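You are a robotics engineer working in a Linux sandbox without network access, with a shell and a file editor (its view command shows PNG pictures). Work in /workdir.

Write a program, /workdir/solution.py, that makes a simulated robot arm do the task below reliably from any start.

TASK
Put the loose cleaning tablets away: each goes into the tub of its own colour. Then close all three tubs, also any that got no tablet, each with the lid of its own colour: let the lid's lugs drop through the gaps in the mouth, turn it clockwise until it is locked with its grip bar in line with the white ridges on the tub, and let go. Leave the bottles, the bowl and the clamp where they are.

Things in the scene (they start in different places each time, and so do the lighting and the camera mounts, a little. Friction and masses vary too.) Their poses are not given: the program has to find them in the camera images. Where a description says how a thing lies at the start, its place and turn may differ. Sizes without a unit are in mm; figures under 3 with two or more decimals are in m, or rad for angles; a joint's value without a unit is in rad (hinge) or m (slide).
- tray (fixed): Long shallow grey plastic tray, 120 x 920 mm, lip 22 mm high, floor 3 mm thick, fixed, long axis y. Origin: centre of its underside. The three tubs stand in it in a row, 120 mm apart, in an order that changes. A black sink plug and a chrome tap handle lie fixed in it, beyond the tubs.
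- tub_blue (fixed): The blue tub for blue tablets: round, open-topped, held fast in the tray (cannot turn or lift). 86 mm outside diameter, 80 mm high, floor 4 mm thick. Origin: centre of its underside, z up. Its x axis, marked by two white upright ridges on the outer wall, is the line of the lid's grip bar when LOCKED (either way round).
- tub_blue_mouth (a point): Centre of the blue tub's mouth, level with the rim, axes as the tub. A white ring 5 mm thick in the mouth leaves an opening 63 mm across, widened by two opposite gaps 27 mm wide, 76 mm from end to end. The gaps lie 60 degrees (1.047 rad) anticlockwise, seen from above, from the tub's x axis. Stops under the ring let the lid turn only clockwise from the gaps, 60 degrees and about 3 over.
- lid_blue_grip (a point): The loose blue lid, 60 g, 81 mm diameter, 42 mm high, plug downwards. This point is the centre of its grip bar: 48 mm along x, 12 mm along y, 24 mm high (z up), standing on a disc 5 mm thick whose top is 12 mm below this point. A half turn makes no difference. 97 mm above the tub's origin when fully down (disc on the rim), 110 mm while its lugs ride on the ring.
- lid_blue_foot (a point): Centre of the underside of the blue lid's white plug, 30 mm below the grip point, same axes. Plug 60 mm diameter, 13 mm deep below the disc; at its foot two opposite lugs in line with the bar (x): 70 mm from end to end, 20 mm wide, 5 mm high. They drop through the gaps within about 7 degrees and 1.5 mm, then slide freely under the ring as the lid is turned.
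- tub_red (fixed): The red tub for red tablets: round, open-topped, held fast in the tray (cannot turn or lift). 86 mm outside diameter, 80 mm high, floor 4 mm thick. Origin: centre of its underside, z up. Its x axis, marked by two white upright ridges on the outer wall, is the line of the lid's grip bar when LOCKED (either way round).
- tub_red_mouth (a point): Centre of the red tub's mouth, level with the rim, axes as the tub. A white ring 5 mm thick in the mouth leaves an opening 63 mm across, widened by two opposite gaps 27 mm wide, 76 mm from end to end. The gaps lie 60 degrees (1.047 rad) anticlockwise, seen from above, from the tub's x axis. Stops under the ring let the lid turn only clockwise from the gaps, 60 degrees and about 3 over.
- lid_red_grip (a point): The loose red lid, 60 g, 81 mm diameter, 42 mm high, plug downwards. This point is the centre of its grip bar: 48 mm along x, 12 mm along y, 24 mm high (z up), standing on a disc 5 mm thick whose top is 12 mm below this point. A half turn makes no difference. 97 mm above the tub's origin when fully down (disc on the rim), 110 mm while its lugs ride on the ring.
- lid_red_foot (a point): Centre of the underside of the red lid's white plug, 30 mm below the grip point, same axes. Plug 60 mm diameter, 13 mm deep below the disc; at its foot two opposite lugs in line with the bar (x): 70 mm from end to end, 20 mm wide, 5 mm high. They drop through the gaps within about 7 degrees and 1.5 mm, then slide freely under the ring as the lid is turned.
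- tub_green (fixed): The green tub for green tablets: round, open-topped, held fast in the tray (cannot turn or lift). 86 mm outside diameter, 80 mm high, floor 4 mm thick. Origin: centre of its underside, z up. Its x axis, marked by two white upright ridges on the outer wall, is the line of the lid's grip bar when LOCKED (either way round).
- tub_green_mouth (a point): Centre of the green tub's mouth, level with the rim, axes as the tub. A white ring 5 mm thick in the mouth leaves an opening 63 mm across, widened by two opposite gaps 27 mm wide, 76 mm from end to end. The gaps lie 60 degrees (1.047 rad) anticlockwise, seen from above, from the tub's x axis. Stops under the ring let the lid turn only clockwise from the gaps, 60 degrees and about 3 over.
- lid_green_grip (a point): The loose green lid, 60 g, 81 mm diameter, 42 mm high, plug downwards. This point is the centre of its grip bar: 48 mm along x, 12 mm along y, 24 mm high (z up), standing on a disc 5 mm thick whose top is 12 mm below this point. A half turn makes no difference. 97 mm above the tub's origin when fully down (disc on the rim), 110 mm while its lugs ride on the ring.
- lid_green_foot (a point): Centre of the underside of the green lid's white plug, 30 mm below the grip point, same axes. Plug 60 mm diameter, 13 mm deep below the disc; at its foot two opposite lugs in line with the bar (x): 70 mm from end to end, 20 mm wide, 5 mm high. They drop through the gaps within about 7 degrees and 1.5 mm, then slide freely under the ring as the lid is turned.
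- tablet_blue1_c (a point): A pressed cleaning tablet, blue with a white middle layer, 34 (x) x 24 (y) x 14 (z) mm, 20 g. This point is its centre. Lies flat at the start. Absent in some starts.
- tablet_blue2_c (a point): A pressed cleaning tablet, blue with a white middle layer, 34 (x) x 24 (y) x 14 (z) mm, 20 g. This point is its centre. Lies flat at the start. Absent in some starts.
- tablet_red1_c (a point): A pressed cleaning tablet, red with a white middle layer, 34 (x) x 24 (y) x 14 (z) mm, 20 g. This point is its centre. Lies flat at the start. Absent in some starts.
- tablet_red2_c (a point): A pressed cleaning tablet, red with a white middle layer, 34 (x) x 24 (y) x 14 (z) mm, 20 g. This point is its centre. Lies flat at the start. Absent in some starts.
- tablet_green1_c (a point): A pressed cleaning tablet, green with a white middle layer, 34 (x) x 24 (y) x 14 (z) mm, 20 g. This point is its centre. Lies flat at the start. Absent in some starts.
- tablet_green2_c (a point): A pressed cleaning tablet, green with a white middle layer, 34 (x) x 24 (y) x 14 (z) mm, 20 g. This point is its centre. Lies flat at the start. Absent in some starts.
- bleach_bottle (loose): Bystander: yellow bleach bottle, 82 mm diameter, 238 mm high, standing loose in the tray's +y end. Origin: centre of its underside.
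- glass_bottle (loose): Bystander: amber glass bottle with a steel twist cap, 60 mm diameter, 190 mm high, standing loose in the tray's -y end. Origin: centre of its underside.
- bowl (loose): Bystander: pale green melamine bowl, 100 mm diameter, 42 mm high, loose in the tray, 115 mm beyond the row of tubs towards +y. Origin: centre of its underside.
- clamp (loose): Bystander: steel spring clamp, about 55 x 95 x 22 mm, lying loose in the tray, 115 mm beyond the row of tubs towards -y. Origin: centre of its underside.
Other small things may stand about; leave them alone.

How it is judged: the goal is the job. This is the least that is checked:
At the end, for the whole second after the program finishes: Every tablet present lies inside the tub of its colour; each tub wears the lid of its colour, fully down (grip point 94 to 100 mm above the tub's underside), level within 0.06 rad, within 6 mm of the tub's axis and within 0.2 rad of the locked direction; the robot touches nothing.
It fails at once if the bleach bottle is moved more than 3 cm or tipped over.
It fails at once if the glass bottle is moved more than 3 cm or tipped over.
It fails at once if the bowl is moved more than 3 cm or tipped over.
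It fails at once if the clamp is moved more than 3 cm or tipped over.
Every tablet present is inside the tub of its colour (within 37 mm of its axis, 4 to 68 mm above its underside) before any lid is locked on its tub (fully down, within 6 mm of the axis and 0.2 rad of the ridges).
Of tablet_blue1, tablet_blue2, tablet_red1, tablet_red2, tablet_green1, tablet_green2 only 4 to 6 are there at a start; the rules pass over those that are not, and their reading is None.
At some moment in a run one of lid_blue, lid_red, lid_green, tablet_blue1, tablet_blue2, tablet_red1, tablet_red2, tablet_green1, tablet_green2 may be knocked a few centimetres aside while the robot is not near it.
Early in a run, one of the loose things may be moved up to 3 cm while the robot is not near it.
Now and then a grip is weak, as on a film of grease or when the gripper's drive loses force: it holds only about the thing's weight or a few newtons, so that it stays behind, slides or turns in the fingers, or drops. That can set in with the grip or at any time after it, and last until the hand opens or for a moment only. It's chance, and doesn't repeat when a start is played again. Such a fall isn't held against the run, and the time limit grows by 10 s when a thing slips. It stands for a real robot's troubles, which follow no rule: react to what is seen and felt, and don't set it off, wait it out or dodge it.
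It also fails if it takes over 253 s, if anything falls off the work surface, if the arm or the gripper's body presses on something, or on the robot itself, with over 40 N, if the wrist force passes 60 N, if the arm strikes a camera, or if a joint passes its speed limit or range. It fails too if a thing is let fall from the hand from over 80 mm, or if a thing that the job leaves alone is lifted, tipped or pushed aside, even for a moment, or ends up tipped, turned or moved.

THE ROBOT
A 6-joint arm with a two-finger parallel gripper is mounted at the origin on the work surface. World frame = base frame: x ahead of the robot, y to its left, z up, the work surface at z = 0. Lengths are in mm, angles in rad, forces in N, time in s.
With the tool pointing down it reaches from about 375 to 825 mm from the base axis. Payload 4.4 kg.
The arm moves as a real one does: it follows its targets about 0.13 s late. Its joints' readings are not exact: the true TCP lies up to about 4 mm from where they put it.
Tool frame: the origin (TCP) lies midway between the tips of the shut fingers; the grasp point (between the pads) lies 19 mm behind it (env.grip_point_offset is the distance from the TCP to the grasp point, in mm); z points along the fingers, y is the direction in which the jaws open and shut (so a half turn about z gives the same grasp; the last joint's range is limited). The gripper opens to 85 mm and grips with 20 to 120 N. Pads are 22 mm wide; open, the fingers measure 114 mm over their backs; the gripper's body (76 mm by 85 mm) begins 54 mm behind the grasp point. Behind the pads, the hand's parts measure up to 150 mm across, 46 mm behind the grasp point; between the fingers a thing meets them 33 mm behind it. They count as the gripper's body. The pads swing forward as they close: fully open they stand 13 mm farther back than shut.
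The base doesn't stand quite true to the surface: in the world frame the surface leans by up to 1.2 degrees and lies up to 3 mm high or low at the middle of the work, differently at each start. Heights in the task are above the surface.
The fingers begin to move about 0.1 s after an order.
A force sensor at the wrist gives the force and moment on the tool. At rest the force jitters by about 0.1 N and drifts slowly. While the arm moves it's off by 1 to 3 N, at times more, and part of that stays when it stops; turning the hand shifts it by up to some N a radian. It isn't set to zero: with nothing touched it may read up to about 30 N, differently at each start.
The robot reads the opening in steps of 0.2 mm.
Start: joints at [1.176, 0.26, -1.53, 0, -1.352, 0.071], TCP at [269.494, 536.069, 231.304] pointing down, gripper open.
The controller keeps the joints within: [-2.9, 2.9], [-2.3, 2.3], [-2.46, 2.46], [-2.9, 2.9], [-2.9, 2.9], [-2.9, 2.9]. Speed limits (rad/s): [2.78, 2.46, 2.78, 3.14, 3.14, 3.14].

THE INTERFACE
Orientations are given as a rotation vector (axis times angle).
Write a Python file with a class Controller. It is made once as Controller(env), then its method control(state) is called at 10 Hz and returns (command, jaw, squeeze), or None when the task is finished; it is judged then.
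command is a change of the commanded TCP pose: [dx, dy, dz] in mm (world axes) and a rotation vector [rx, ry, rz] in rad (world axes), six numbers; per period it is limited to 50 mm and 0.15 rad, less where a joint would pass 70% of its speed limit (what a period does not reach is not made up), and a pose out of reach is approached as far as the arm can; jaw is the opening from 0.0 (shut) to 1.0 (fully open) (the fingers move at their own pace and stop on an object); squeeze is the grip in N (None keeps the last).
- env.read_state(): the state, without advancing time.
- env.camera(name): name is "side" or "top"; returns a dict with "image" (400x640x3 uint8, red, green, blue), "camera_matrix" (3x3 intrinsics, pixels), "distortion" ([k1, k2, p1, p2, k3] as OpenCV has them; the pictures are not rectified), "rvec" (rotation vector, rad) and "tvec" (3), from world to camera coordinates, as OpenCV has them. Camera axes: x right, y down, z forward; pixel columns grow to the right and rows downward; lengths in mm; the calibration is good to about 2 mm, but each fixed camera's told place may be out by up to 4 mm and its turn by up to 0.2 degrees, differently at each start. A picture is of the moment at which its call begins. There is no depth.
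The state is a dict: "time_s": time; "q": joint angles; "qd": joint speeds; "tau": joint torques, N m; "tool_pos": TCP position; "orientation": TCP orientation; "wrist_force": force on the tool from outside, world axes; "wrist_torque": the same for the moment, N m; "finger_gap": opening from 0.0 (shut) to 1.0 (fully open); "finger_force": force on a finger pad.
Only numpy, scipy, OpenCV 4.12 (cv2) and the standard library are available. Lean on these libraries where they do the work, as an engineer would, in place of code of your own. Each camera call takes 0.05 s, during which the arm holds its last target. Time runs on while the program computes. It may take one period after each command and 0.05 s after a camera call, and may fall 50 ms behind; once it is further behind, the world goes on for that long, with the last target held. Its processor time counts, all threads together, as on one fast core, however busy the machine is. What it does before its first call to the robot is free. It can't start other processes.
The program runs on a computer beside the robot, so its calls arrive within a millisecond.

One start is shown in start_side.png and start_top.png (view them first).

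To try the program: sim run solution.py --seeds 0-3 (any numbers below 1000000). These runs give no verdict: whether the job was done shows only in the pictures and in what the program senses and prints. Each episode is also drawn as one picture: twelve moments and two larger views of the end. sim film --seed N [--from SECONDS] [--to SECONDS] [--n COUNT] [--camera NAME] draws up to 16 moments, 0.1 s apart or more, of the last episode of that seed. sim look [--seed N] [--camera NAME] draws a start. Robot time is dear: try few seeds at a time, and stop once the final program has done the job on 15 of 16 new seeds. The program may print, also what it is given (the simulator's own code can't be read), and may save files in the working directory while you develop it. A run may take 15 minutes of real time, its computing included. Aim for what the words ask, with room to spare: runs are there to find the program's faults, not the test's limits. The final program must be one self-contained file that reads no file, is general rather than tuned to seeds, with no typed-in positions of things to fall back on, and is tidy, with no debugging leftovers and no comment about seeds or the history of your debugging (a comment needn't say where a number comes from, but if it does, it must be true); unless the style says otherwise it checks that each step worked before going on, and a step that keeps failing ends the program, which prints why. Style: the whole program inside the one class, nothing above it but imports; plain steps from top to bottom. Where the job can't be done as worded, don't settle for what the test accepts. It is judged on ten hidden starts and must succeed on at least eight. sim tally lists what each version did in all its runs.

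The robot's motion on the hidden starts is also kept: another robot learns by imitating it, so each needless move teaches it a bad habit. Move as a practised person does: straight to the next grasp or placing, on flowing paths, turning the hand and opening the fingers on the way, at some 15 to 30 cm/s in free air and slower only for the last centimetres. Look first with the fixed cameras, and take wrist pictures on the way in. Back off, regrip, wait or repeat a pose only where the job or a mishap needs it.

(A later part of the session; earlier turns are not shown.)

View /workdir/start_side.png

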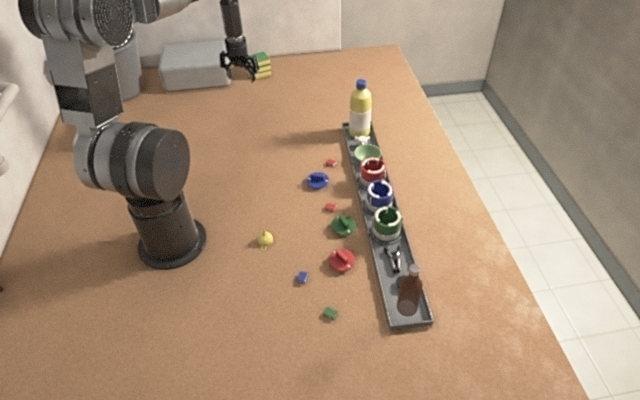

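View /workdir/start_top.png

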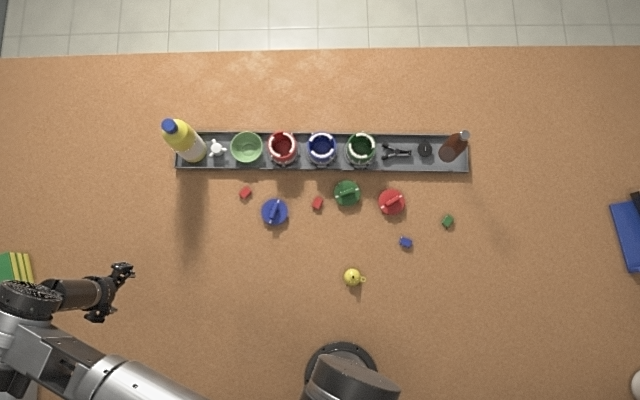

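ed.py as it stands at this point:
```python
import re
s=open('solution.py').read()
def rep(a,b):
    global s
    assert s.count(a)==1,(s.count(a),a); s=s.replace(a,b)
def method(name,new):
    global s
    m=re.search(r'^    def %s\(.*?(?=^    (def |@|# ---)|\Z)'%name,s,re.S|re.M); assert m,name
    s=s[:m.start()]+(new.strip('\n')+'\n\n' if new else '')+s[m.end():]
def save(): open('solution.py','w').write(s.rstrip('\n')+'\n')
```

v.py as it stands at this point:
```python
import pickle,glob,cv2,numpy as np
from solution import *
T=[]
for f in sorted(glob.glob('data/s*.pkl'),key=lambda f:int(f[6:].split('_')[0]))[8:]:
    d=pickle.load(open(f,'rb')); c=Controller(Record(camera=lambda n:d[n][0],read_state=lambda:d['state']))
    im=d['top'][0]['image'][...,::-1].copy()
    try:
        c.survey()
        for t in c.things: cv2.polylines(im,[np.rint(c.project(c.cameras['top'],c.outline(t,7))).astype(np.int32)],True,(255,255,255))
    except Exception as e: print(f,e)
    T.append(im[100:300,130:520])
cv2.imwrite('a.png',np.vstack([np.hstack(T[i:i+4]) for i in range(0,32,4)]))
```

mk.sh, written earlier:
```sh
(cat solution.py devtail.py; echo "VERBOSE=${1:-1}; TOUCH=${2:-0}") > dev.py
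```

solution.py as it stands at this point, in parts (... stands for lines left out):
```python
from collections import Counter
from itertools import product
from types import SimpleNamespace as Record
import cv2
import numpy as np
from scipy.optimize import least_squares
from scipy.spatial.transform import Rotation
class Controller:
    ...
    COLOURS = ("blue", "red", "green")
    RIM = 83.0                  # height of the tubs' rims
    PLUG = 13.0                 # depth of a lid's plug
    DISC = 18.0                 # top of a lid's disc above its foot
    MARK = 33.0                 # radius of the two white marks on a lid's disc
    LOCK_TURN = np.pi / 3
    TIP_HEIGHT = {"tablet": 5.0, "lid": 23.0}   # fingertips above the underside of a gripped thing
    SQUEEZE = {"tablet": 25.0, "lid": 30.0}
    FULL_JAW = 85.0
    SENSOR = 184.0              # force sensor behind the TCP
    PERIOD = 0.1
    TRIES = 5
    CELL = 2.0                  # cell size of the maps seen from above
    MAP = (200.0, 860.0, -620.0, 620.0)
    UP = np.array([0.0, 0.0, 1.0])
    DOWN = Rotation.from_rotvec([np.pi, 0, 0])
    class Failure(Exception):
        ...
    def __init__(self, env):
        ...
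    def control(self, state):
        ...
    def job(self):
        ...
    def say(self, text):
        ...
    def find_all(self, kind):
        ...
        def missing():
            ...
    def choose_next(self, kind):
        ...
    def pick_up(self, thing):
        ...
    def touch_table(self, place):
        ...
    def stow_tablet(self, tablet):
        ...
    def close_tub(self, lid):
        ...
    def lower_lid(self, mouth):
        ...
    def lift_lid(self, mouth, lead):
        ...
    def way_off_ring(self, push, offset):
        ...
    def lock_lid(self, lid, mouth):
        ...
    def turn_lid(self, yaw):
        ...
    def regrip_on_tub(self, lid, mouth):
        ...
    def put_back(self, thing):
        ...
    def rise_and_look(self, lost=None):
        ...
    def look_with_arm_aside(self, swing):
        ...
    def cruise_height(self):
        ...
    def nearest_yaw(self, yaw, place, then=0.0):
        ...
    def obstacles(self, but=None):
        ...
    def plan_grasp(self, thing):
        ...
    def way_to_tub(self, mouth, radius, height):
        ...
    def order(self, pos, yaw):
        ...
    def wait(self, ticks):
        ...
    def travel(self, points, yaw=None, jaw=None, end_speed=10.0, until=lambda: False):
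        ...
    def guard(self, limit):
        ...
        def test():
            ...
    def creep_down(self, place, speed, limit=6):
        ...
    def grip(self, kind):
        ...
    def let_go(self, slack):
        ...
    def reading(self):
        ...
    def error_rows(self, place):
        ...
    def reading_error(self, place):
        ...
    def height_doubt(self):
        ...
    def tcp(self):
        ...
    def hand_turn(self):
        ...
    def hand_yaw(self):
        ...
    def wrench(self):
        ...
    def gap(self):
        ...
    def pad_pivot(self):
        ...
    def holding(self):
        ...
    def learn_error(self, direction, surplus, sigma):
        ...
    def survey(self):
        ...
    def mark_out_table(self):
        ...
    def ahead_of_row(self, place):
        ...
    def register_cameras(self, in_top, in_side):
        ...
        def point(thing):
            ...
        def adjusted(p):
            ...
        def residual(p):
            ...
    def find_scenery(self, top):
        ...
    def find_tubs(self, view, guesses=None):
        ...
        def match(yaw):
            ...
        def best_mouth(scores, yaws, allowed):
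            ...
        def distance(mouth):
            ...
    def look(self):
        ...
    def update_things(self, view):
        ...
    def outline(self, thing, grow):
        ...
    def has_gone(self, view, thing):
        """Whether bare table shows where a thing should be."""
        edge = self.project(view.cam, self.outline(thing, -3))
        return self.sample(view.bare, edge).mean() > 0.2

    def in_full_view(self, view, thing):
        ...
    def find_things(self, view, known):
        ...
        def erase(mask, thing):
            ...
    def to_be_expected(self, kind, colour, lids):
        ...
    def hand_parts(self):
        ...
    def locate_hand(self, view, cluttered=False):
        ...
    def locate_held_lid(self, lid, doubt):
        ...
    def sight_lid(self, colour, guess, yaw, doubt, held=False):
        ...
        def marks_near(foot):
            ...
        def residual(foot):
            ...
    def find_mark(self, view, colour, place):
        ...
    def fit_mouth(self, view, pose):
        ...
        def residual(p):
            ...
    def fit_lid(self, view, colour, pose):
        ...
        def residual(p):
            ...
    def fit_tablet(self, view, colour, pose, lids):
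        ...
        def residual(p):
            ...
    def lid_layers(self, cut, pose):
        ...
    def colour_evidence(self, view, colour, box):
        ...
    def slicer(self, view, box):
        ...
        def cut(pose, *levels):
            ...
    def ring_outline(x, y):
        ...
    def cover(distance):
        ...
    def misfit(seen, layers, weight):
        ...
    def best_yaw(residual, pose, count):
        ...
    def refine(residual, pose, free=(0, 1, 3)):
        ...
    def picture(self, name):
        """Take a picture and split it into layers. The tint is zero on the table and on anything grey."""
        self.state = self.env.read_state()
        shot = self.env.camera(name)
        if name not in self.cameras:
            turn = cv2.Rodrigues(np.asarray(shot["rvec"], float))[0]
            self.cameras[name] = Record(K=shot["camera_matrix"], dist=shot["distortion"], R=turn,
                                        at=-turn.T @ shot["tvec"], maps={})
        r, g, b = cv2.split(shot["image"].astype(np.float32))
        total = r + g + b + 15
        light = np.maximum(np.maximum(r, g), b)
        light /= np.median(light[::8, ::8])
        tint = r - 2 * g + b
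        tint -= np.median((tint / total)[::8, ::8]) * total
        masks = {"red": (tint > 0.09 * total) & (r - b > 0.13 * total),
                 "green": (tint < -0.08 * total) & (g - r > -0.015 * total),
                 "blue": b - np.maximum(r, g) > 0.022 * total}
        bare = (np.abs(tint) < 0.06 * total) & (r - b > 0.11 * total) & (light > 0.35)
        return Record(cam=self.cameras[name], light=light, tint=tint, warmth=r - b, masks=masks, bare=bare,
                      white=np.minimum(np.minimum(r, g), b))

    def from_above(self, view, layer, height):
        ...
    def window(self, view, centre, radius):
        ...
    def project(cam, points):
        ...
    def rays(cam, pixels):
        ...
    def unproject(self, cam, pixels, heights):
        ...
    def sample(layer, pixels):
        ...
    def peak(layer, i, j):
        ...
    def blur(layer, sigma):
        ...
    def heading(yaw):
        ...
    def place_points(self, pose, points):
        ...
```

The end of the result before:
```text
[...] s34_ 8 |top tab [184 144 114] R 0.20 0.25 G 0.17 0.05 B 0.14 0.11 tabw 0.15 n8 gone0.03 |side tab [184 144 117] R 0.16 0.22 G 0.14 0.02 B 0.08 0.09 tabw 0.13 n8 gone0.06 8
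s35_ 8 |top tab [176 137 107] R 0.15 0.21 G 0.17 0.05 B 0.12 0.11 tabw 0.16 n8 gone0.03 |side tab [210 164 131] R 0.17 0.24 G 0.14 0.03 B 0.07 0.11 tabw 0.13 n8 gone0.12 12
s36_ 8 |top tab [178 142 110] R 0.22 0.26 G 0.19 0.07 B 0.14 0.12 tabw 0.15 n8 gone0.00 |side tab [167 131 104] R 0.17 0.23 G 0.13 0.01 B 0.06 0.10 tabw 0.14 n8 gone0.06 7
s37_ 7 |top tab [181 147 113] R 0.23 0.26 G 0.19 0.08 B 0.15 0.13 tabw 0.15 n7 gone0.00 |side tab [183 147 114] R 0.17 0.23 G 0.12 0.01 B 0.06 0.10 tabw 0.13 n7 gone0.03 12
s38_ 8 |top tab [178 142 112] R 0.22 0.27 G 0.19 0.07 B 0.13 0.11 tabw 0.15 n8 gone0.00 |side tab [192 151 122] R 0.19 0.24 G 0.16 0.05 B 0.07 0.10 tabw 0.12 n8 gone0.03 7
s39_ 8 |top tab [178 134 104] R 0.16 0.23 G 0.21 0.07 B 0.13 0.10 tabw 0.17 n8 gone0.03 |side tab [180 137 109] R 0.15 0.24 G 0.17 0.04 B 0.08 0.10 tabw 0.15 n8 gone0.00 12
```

```bash
cd /workdir && cat > v4.py <<'E'
import pickle,glob,cv2,numpy as np
from solution import *
np.set_printoptions(precision=2,suppress=True,linewidth=250)
R={}
for f in sorted(glob.glob('data/s*.pkl'),key=lambda f:int(f[6:].split('_')[0])):
    d=pickle.load(open(f,'rb')); c=Controller(Record(camera=lambda n:d[n][0],read_state=lambda:d['state']))
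    c.survey()
    for n in('top','side'):
        v=c.picture(n); im=d[n][0]['image'].astype(float); r,g,b=cv2.split(im); tot=r+g+b+15
        for th in (.06,.045,.035,.025):
            bare=v.bare&(np.abs(v.tint)<th*tot)
            for t in c.things:
                for dist in (0,10,20):
                    for a in np.arange(8)*np.pi/4:
                        u=Record(kind=t.kind,pose=t.pose+[dist*np.cos(a),dist*np.sin(a),0,0])
                        R.setdefault((n,th,t.kind,dist),[]).append(c.sample(bare,c.project(v.cam,c.outline(u,-3))).mean())
for k,v in sorted(R.items()): print(k,np.percentile(v,[0,2,10,50,98,100]),'%.2f'%np.mean(np.array(v)>.2))
E
python3 v4.py
```

```text
('side', 0.025, 'lid', 0) [0. 0. 0. 0. 0. 0.] 0.00
('side', 0.025, 'lid', 10) [0.   0.   0.   0.   0.28 0.34] 0.11
('side', 0.025, 'lid', 20) [0.   0.03 0.19 0.34 0.47 0.5 ] 0.89
('side', 0.025, 'tablet', 0) [0. 0. 0. 0. 0. 0.] 0.00
('side', 0.025, 'tablet', 10) [0.   0.   0.   0.06 0.38 0.5 ] 0.22
('side', 0.025, 'tablet', 20) [0.   0.03 0.28 0.47 0.69 0.75] 0.94
('side', 0.035, 'lid', 0) [0. 0. 0. 0. 0. 0.] 0.00
('side', 0.035, 'lid', 10) [0.   0.   0.   0.06 0.34 0.41] 0.23
('side', 0.035, 'lid', 20) [0.   0.12 0.25 0.38 0.5  0.53] 0.95
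('side', 0.035, 'tablet', 0) [0.   0.   0.   0.   0.   0.06] 0.00
('side', 0.035, 'tablet', 10) [0.   0.   0.   0.12 0.44 0.59] 0.38
('side', 0.035, 'tablet', 20) [0.   0.12 0.34 0.53 0.72 0.88] 0.97
('side', 0.045, 'lid', 0) [0.   0.   0.   0.   0.   0.03] 0.00
('side', 0.045, 'lid', 10) [0.   0.   0.   0.12 0.38 0.47] 0.34
('side', 0.045, 'lid', 20) [0.03 0.19 0.28 0.41 0.5  0.53] 0.97
('side', 0.045, 'tablet', 0) [0.   0.   0.   0.   0.03 0.12] 0.00
('side', 0.045, 'tablet', 10) [0.   0.   0.   0.19 0.5  0.62] 0.48
('side', 0.045, 'tablet', 20) [0.   0.19 0.38 0.56 0.75 0.91] 0.98
('side', 0.06, 'lid', 0) [0.   0.   0.   0.   0.03 0.06] 0.00
('side', 0.06, 'lid', 10) [0.   0.   0.   0.19 0.43 0.47] 0.47
('side', 0.06, 'lid', 20) [0.06 0.22 0.31 0.41 0.53 0.56] 0.98
('side', 0.06, 'tablet', 0) [0.   0.   0.   0.   0.12 0.34] 0.01
('side', 0.06, 'tablet', 10) [0.   0.   0.   0.28 0.56 0.75] 0.57
('side', 0.06, 'tablet', 20) [0.   0.22 0.41 0.59 0.78 0.97] 0.98
('top', 0.025, 'lid', 0) [0. 0. 0. 0. 0. 0.] 0.00
('top', 0.025, 'lid', 10) [0.   0.   0.   0.06 0.25 0.31] 0.08
('top', 0.025, 'lid', 20) [0.22 0.31 0.34 0.41 0.47 0.47] 1.00
('top', 0.025, 'tablet', 0) [0. 0. 0. 0. 0. 0.] 0.00
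('top', 0.025, 'tablet', 10) [0.   0.   0.03 0.09 0.31 0.38] 0.19
('top', 0.025, 'tablet', 20) [0.03 0.38 0.44 0.56 0.66 0.69] 1.00
('top', 0.035, 'lid', 0) [0. 0. 0. 0. 0. 0.] 0.00
('top', 0.035, 'lid', 10) [0.   0.   0.   0.16 0.31 0.34] 0.28
('top', 0.035, 'lid', 20) [0.28 0.34 0.38 0.41 0.47 0.53] 1.00
('top', 0.035, 'tablet', 0) [0. 0. 0. 0. 0. 0.] 0.00
('top', 0.035, 'tablet', 10) [0.   0.   0.03 0.19 0.38 0.5 ] 0.41
('top', 0.035, 'tablet', 20) [0.06 0.41 0.44 0.56 0.69 0.72] 1.00
('top', 0.045, 'lid', 0) [0. 0. 0. 0. 0. 0.] 0.00
('top', 0.045, 'lid', 10) [0.   0.   0.03 0.19 0.34 0.38] 0.44
('top', 0.045, 'lid', 20) [0.28 0.38 0.38 0.44 0.5  0.53] 1.00
('top', 0.045, 'tablet', 0) [0. 0. 0. 0. 0. 0.] 0.00
('top', 0.045, 'tablet', 10) [0.   0.03 0.06 0.25 0.44 0.53] 0.58
('top', 0.045, 'tablet', 20) [0.06 0.41 0.47 0.59 0.69 0.75] 1.00
('top', 0.06, 'lid', 0) [0.   0.   0.   0.   0.06 0.06] 0.00
('top', 0.06, 'lid', 10) [0.   0.   0.03 0.25 0.41 0.47] 0.59
('top', 0.06, 'lid', 20) [0.28 0.38 0.41 0.44 0.53 0.53] 1.00
('top', 0.06, 'tablet', 0) [0.   0.   0.   0.   0.   0.03] 0.00
('top', 0.06, 'tablet', 10) [0.   0.03 0.06 0.31 0.53 0.56] 0.69
('top', 0.06, 'tablet', 20) [0.06 0.41 0.47 0.59 0.72 0.78] 1.00
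```

```bash
cd /workdir && cat > e6.py <<'E'
from ed import *
rep('''        return self.sample(view.bare, edge).mean() > 0.2
''','''        return self.sample(view.plainly_bare, edge).mean() > 0.15
''')
rep('''masks=masks, bare=bare,
                      white=''','''masks=masks, bare=bare,
                      plainly_bare=bare & (np.abs(tint) < 0.04 * total), white=''')
save()
E
python3 e6.py; python3 v.py; sh mk.sh 1 0; mkdir -p oldlogs; mv logs/* oldlogs/; time sim run dev.py --seeds 10-13
```

View /workdir/a.png

```text
seed 10: stopped at 28.88 s: the force at the wrist passed 60 N (28.88 s, 0.88 s of it while the program computed)
  peaks (forces smoothed over 0.04 s; joint_speed as a share of its limit): {'wrist_N': 63.27, 'joint_speed': 0.55}
  printed:
    logs/222282_7752.pkl
    0.1 hand [266.85 537.53 222.56] [ 3.39 -3.39] e [2.87 3.83 0.82]
    0.1 hand [266.85 537.53 222.56] [-1.33  0.02] e [2.22 3.81 0.77]
    0.1 survey [('lb', [498.0, -48.0]), ('tb', [502.0, 195.0]), ('tb', [378.0, -221.0]), ('lr', [406.0, -128.0]), ('tr', [447.0, 297.0]), ('lg', [533.0, 319.0]), ('tg', [538.0, -156.0])]
    0.1 pick tablet red [447.21 297.     0.     2.34] room 11 open 48
    2.8 hand [444.46 300.62  95.66] [-0.01 -0.04] e [2.61 2.66 0.61]
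    6.3 touch [-0.26] [2.63 2.82 0.37]
    6.6 grip tablet 23.0 28 [446.97 297.38   5.26] [-0.24  0.38  0.26]
    10.1 pick tablet blue [502.47 195.03   0.     0.52] room 12 open 48
    12.2 hand [510.67 191.18  95.9 ] [-0.66  0.09] e [2.32 2.23 0.3 ]
    13.6 grip tablet 23.0 28 [502.32 195.27   5.11] [-0.15  0.25  0.11]
    16.9 gone [('tb', [378.3, -221.1, 0.0, 0.1])] new [('tb', [423.5, -229.9, 0.0, 0.1])]
    17.1 pick tablet green [ 538.16 -156.1     0.      1.61] room 8 open 48
    18.6 hand [ 548.91 -149.74   98.73] [] e [1.85 0.62 0.16]
    19.9 grip tablet 23.0 28 [ 537.96 -155.86    5.05] [-0.2   0.25  0.05]
    21.7 gone [('lb', [498.2, -47.8, 0.0, 0.3])] new [('tb', [500.2, -65.8, 0.0, 3.0]), ('tb', [485.8, -30.5, 0.0, 2.1])]
    21.8 gone [] new [('tb', [512.9, -33.9, 0.0, 1.9])]
    21.8 s: the green tablet slipped out of the fingers
    21.8 pick tablet green [ 538.16 -156.1     0.      1.61] room 8 open 48
    22.4 hand [ 539.16 -157.57   84.68] [0.02 3.68] e [ 1.41 -1.73 -0.33]
    23.7 grip tablet 23.0 28 [ 538.38 -155.87    5.68] [0.21 0.23 0.68]
    26.5 pick tablet blue [500.2  -65.75   0.     3.01] room 6 open 58
    28.0 hand [508.92 -74.59  97.95] [ 0.1  -0.04] e [ 1.74 -1.1  -0.19]
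seed 11: ran (80.34 s, 1.19 s of it while the program computed)
  peaks (forces smoothed over 0.04 s; joint_speed as a share of its limit): {'wrist_N': 20.61, 'joint_speed': 0.54}
  printed:
    logs/222282_7750.pkl
    0.1 hand [271.5  534.53 235.51] [-1.16 -2.29] e [-1.12  1.75  0.53]
    0.1 hand [271.5  534.53 235.51] [-1.47 -3.23] e [-1.81  0.99  3.48]
    0.1 survey [('lb', [474.0, -10.0]), ('tb', [511.0, -161.0]), ('tb', [511.0, -83.0]), ('lr', [384.0, -256.0]), ('tr', [482.0, 313.0]), ('tr', [470.0, 208.0]), ('lg', [386.0, 264.0]), ('tg', [497.0, -354.0]), ('tg', [410.0, 130.0])]
    0.1 pick tablet red [481.78 312.61   0.     1.86] room 12 open 48
    3.1 hand [482.15 317.44  93.91] [-0.25 -1.84] e [-1.48  1.36  3.44]
    6.7 touch [0.51] [-1.52  1.01  3.92]
    7.0 grip tablet 23.0 28 [481.48 312.15   4.87] [-0.3  -0.46 -0.13]
    10.8 pick tablet blue [510.96 -82.98   0.     1.11] room 7 open 48
    12.2 hand [525.62 -79.01  96.4 ] [1.82 2.45] e [ 0.23 -0.66  2.91]
    13.6 grip tablet 23.0 28 [510.65 -82.5    4.95] [-0.31  0.48 -0.05]
    17.2 pick tablet red [469.9  208.42   0.     1.21] room 12 open 48
    18.8 hand [483.15 208.74  93.38] [ 0.66 -0.56] e [-0.48  0.18  3.66]
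    20.1 grip tablet 23.0 28 [469.67 208.58   5.03] [-0.23  0.17  0.03]
    23.6 pick tablet blue [ 511.21 -161.45    0.      2.27] room 12 open 48
    25.8 hand [ 522.52 -156.95   95.24] [-0.8  -1.63] e [ 0.42 -0.    2.93]
    27.2 grip tablet 23.0 28 [ 511.   -160.79    4.97] [-0.21  0.67 -0.03]
    31.1 pick tablet green [410.36 130.43   0.     0.98] room 12 open 48
    33.0 hand [424.81 133.52  95.16] [ 0.47 -0.11] e [-0.32  0.44  3.59]
    34.3 grip tablet 23.0 28 [410.43 130.73   5.5 ] [0.07 0.3  0.5 ]
    37.6 pick tablet green [ 496.74 -354.35    0.      0.99] room 12 open 48
    40.2 hand [ 495.94 -347.89   86.08] [-1.    1.68] e [ 0.18 -1.14  2.57]
    41.6 grip tablet 23.0 28 [ 496.67 -354.52    5.71] [-0.07 -0.17  0.71]
    45.8 pick lid blue [473.58 -10.21   0.     1.13] room 12 open 36
    47.4 hand [488.47  -5.07 103.33] [ 0.52 -0.27] e [ 0.01 -0.16  3.28]
    48.7 grip lid 11.2 35 [473.36 -10.15  23.04] [-0.21  0.06  0.04]
    51.7 sight blue 31 [ 4.54 -7.35 34.4 ] vs tcp [  0.77  -0.9  -23.51] yaw 0.463 e [-0.18  0.47  3.61]
    54.5 lowered at ring [0.14 0.4  0.12] F [-0.03  0.07  0.18] nudge [0. 0.]
    54.6 sight blue 11 [  1.23   1.09 -12.38] vs tcp [  1.99  -0.29 -24.37] yaw 0.467 e [-0.2   0.48  3.63]
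    56.1 sight blue 2--1 [-0.69 -0.31 -8.94] vs tcp [  0.8   -2.94 -19.91] yaw -0.58 e [-0.2   0.48  3.63]
    56.4 pick lid green [385.57 264.18   0.     0.24] room 12 open 36
    58.3 hand [396.66 267.31 116.58] [ 0.7  -3.55] e [-0.61  1.12  3.96]
    59.7 grip lid 11.2 34 [385.83 264.35  23.54] [0.26 0.16 0.54]
    61.9 sight green 131 [ 1.93 -0.18 38.34] vs tcp [ -0.31  -3.36 -20.93] yaw 1.379 e [0.11 0.56 3.31]
    64.9 lowered at ring [ 0.25 -0.27  0.59] F [-1.1  -1.54  6.  ] nudge [0. 0.]
    64.9 sight green 1-1 [  0.97   2.05 -13.84] vs tcp [  0.64  -1.86 -23.46] yaw 1.379 e [0.1  0.57 3.31]
    66.4 sight green 1-1 [ -0.78   0.25 -12.99] vs tcp [ -1.15  -3.47 -22.65] yaw 0.332 e [0.1  0.56 3.31]
    66.8 pick lid red [ 383.81 -256.03    0.      1.08] room 12 open 36
    69.3 hand [ 392.02 -255.16  116.88] [-0.35  0.14] e [ 0.01 -1.19  2.99]
    70.6 grip lid 11.2 35 [ 383.63 -256.29   23.63] [-0.17 -0.26  0.63]
    73.0 sight red 1-1 [ 2.15 -1.35 33.7 ] vs tcp [  0.05  -1.27 -23.08] yaw 0.993 e [0.28 0.13 3.12]
    75.8 lowered at ring [0.17 0.3  0.23] F [0.16 0.05 0.71] nudge [0. 0.]
    75.9 sight red 1-1 [  1.03   0.99 -11.89] vs tcp [  1.01  -0.64 -23.46] yaw 0.991 e [0.27 0.13 3.13]
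    77.4 sight red 43-1 [  0.97   0.37 -11.36] vs tcp [  0.76  -0.83 -23.01] yaw -0.056 e [0.27 0.13 3.13]
    78.9 s: done: the tablets are put away and the three lids are locked
seed 12: ran (77.26 s, 1.61 s of it while the program computed)
  peaks (forces smoothed over 0.04 s; joint_speed as a share of its limit): {'wrist_N': 15.85, 'joint_speed': 0.48}
  printed:
    logs/222282_7751.pkl
    0.1 hand [273.01 533.36 239.8 ] [ 0.38 -3.48] e [0.22 3.11 0.81]
    0.1 hand [273.01 533.36 239.8 ] [-0.66  0.82] e [-0.11  3.24  0.09]
    0.1 survey [('lb', [543.0, 61.0]), ('tb', [441.0, 10.0]), ('tb', [507.0, -95.0]), ('lr', [509.0, 191.0]), ('tr', [370.0, -318.0]), ('tr', [423.0, 285.0]), ('lg', [525.0, -293.0]), ('tg', [433.0, 118.0]), ('tg', [425.0, -176.0])]
    0.1 pick tablet red [422.77 285.18   0.     1.68] room 12 open 48
    3.4 hand [421.2  292.11 101.82] [0.15 0.44] e [ 0.62  2.39 -0.1 ]
    6.8 touch [-0.8] [ 0.69  2.93 -0.86]
    7.1 grip tablet 23.0 28 [423.34 285.45   5.78] [0.57 0.28 0.78]
    10.6 pick tablet green [432.52 117.78   0.     1.16] room 12 open 48
    12.4 hand [444.23 119.62  98.42] [-0.11  0.43] e [ 0.98  2.   -0.89]
    13.7 grip tablet 23.0 28 [432.45 118.34   5.42] [-0.07  0.56  0.42]
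    16.8 gone [('lg', [524.5, -293.0, 0.0, 2.2])] new [('lg', [566.7, -283.9, 0.0, 2.2])]
    17.0 pick tablet blue [506.87 -94.97   0.     1.3 ] room 12 open 48
    18.7 hand [516.19 -93.05  96.47] [ 0.15 -0.15] e [ 1.3   0.93 -0.92]
    20.1 grip tablet 23.0 28 [506.66 -94.51   5.08] [-0.21  0.46  0.08]
    23.1 pick tablet blue [440.87  10.43   0.     0.42] room 12 open 48
    24.9 hand [451.89   8.72  96.67] [ 1.58 -3.65] e [ 1.81  2.55 -0.71]
    26.2 grip tablet 23.0 28 [440.91  10.69   5.45] [0.04 0.26 0.45]
    29.5 pick tablet green [ 425.12 -176.37    0.      2.47] room 12 open 48
    31.3 hand [ 437.24 -176.4   101.24] [-1.97 -1.76] e [ 1.42  2.32 -0.36]
    32.7 grip tablet 23.0 28 [ 425.22 -175.81    5.43] [0.1  0.56 0.43]
    36.3 pick tablet red [ 370.31 -318.14    0.      1.48] room 12 open 48
    38.9 hand [ 378.65 -319.71   99.44] [-0.36  2.38] e [ 0.91  0.78 -0.28]
    40.2 grip tablet 23.0 28 [ 370.01 -318.28    5.47] [-0.31 -0.14  0.47]
    44.7 pick lid blue [543.26  61.03   0.     2.43] room 12 open 36
    46.2 hand [557.18  66.65 109.44] [ 0.06 -1.31] e [ 1.52  2.85 -0.47]
    47.6 grip lid 11.2 34 [543.1   61.07  22.98] [-0.16  0.04 -0.02]
    49.5 sight blue 1-1 [ 0.19 -0.27 34.71] vs tcp [ -1.12  -2.56 -22.06] yaw 0.463 e [ 1.72  2.29 -0.21]
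    52.4 lowered at ring [ 0.14 -0.11  0.34] F [ 0.62  0.19 -0.15] nudge [0. 0.]
    52.4 sight blue 1-1 [  0.1   -0.2  -11.89] vs tcp [ -1.06  -2.8  -22.44] yaw 0.462 e [ 1.72  2.29 -0.21]
    53.9 sight blue 2--- [ 0.18 -0.04 -9.96] vs tcp [ -0.97  -2.57 -20.5 ] yaw -0.585 e [ 1.72  2.29 -0.21]
    54.3 pick lid green [ 566.69 -283.9     0.      2.17] room 12 open 36
    56.0 hand [ 570.32 -282.5   116.79] [-0.41 -0.31] e [ 1.3   1.55 -0.17]
    57.3 grip lid 11.2 34 [ 566.77 -283.8    23.54] [0.09 0.1  0.54]
    60.1 sight green 1-1 [ 2.14 -6.77 34.4 ] vs tcp [  0.37  -2.03 -23.87] yaw 0.922 e [ 1.67  2.85 -0.32]
    62.9 lowered at ring [0.17 0.29 0.14] F [ 0.02 -0.41  0.77] nudge [0. 0.]
    63.0 sight green 1-1 [ -1.05  -0.82 -10.65] vs tcp [ -0.76  -3.27 -23.  ] yaw 0.929 e [ 1.67  2.88 -0.33]
    64.5 sight green 43-1 [ -2.27   0.24 -12.19] vs tcp [ -1.68  -1.77 -23.39] yaw -0.118 e [ 1.67  2.87 -0.33]
    64.8 pick lid red [509.04 191.24   0.     2.86] room 12 open 36
    66.5 hand [516.19 186.44 117.4 ] [-0.58 -2.7 ] e [ 1.25  3.88 -0.5 ]
    67.9 grip lid 11.2 35 [508.82 191.88  23.22] [-0.21  0.64  0.22]
    69.9 sight red 2-- [ 1.08  0.65 33.17] vs tcp [  0.27  -1.96 -23.69] yaw 1.059 e [ 1.54  3.81 -0.07]
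    72.8 lowered at ring [0.18 0.28 0.1 ] F [-0.    0.28  0.29] nudge [0. 0.]
    72.8 sight red 1-1 [  0.56  -0.59 -11.84] vs tcp [  0.75  -2.83 -24.  ] yaw 1.058 e [ 1.54  3.81 -0.07]
    74.3 sight red -2-1 [ -0.12  -1.94 -11.89] vs tcp [ -0.31  -2.74 -24.01] yaw 0.01 e [ 1.54  3.81 -0.07]
    75.9 s: done: the tablets are put away and the three lids are locked
seed 13: ran (85.19 s, 1.54 s of it while the program computed)
  peaks (forces smoothed over 0.04 s; joint_speed as a share of its limit): {'wrist_N': 15.73, 'joint_speed': 0.49}
  printed:
    logs/222282_7753.pkl
    0.1 hand [267.48 536.8  226.01] [ 1.54 -4.08] e [1.13 3.93 0.98]
    0.1 hand [267.48 536.8  226.01] [ 0.5  -0.64] e [1.39 3.79 1.58]
    0.1 survey [('lb', [530.0, -173.0]), ('tb', [430.0, -138.0]), ('tb', [519.0, 89.0]), ('lr', [486.0, 19.0]), ('tr', [451.0, -224.0]), ('tr', [541.0, 346.0]), ('lg', [394.0, 170.0]), ('tg', [475.0, -336.0]), ('tg', [481.0, 185.0])]
    0.1 pick tablet red [541.11 345.96   0.    -0.09] room 12 open 48
    3.5 hand [533.19 344.2   87.81] [ 0.9  -8.27] e [2.59 2.62 1.16]
    7.0 touch [-0.55] [2.63 2.83 0.63]
    7.3 grip tablet 23.0 28 [541.01 346.33   5.05] [-0.1   0.37  0.05]
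    11.2 pick tablet blue [519.28  88.61   0.     1.21] room 12 open 48
    12.9 hand [527.63  82.7   99.32] [-0.15  0.24] e [2.88 1.4  0.46]
    14.2 grip tablet 23.0 28 [519.08  88.54   4.99] [-0.21 -0.07 -0.01]
    16.2 s: the blue tablet slipped out of the fingers
    16.2 pick tablet blue [519.28  88.61   0.     1.21] room 12 open 48
    16.8 hand [520.64  87.75  87.87] [-0.01  0.2 ] e [2.85 1.36 0.47]
    18.2 grip tablet 23.0 28 [519.62  88.52   5.7 ] [ 0.33 -0.09  0.7 ]
    21.6 pick tablet red [ 451.24 -224.34    0.      1.41] room 12 open 48
    23.2 hand [ 461.71 -222.86   99.37] [-0.34  1.95] e [ 2.15 -1.62  0.06]
    24.5 grip tablet 23.0 28 [ 450.83 -224.38    5.07] [-0.41 -0.03  0.07]
    27.9 pick tablet blue [ 429.61 -138.      0.      1.62] room 12 open 48
    29.7 hand [ 438.8  -135.66   95.29] [ 0.18 -0.65] e [ 2.46 -0.81  0.24]
    31.1 grip tablet 23.0 28 [ 429.47 -137.45    5.18] [-0.15  0.55  0.18]
    34.3 pick tablet green [ 475.01 -335.82    0.      2.2 ] room 12 open 48
    36.9 hand [ 486.22 -329.02  101.06] [-0.65 -2.51] e [ 1.94 -0.96  0.06]
    38.2 grip tablet 23.0 28 [ 474.9  -335.39    5.12] [-0.1   0.44  0.12]
    42.3 pick tablet green [481.28 184.78   0.     2.34] room 11 open 48
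    43.9 hand [490.01 182.36  97.94] [-0.05 -1.97] e [2.73 2.31 0.55]
    45.3 grip tablet 23.0 28 [481.05 185.1    5.09] [-0.23  0.32  0.09]
    48.2 gone [('lr', [485.6, 18.7, 0.0, 3.0])] new []
    48.2 gone [] new [('lr', [496.5, 83.9, 0.0, 3.0])]
    48.4 pick lid red [496.48  83.86   0.     2.98] room 12 open 36
    49.8 hand [511.25  80.72 108.56] [-0.16 -3.74] e [2.87 2.23 0.54]
    51.1 grip lid 11.2 34 [496.3   83.95  22.96] [-0.19  0.08 -0.04]
    53.4 sight red 1-2 [ 2.34  5.96 33.75] vs tcp [  0.97  -2.02 -22.66] yaw 1.458 e [2.93 1.53 0.45]
    56.2 lowered at ring [0.15 0.49 0.19] F [-0.11  0.11 -0.35] nudge [0. 0.]
    56.3 sight red 1-3 [ -0.28  -0.23 -10.37] vs tcp [  0.6   -2.37 -21.55] yaw 1.454 e [2.92 1.5  0.45]
    57.8 sight red 2-2 [ -0.08  -0.79 -13.95] vs tcp [  1.62  -2.07 -23.01] yaw 0.407 e [2.92 1.49 0.44]
    58.1 pick lid blue [ 530.49 -172.54    0.      2.43] room 12 open 36
    59.7 hand [ 536.7  -170.36  120.69] [-0.11 -1.28] e [2.57 0.68 0.46]
    61.1 grip lid 11.2 34 [ 530.14 -172.99   23.11] [-0.34 -0.45  0.11]
    63.0 s: the blue lid slipped out of the fingers
    63.0 pick lid blue [ 530.49 -172.54    0.      2.43] room 12 open 36
    63.7 hand [ 529.63 -173.13  102.28] [-0.14 -1.63] e [2.58 0.89 0.53]
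    65.0 grip lid 11.2 34 [ 530.78 -172.14   23.67] [0.29 0.4  0.67]
    66.9 sight blue 1-- [-1.6  -8.68 32.82] vs tcp [ -0.74  -1.85 -24.05] yaw 0.305 e [2.75 1.22 0.55]
    69.7 lowered at ring [0.2  0.54 0.11] F [ 0.09 -0.52  0.34] nudge [0. 0.]
    69.8 sight blue 1-- [ -0.88   0.75 -12.84] vs tcp [ -1.7   -1.61 -25.34] yaw 0.311 e [2.77 1.27 0.55]
    71.3 sight blue 13-- [-0.27  0.13 -9.09] vs tcp [ -1.06  -1.62 -21.69] yaw -0.736 e [2.77 1.27 0.55]
    71.6 pick lid green [394.08 170.21   0.     2.2 ] room 12 open 36
    74.0 hand [402.06 163.5  119.09] [ 0.24 -0.82] e [2.68 3.26 0.66]
    75.4 grip lid 11.2 35 [394.33 170.5   23.69] [0.25 0.29 0.69]
    77.8 sight green 1-1 [-0.57  6.   34.22] vs tcp [  0.25  -2.44 -22.6 ] yaw 0.866 e [3.08 2.7  0.62]
    80.7 lowered at ring [0.18 0.26 0.47] F [-0.52  0.09  0.32] nudge [0. 0.]
    80.7 sight green 1-1 [  0.07   0.23 -11.19] vs tcp [  0.24  -2.36 -22.32] yaw 0.863 e [3.08 2.66 0.62]
    82.2 sight green 32-2 [  0.22  -0.14 -11.84] vs tcp [  0.19  -2.05 -23.04] yaw -0.184 e [3.08 2.66 0.62]
    83.8 s: done: the tablets are put away and the three lids are locked
seed 10 drawn, picture: /workdir/pics/film_52_10.png
seed 11 drawn, picture: /workdir/pics/film_52_11.png
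seed 12 drawn, picture: /workdir/pics/film_52_12.png
seed 13 drawn, picture: /workdir/pics/film_52_13.png
4 run

real	4m1.914s
user	0m0.034s
sys	0m0.011s
```

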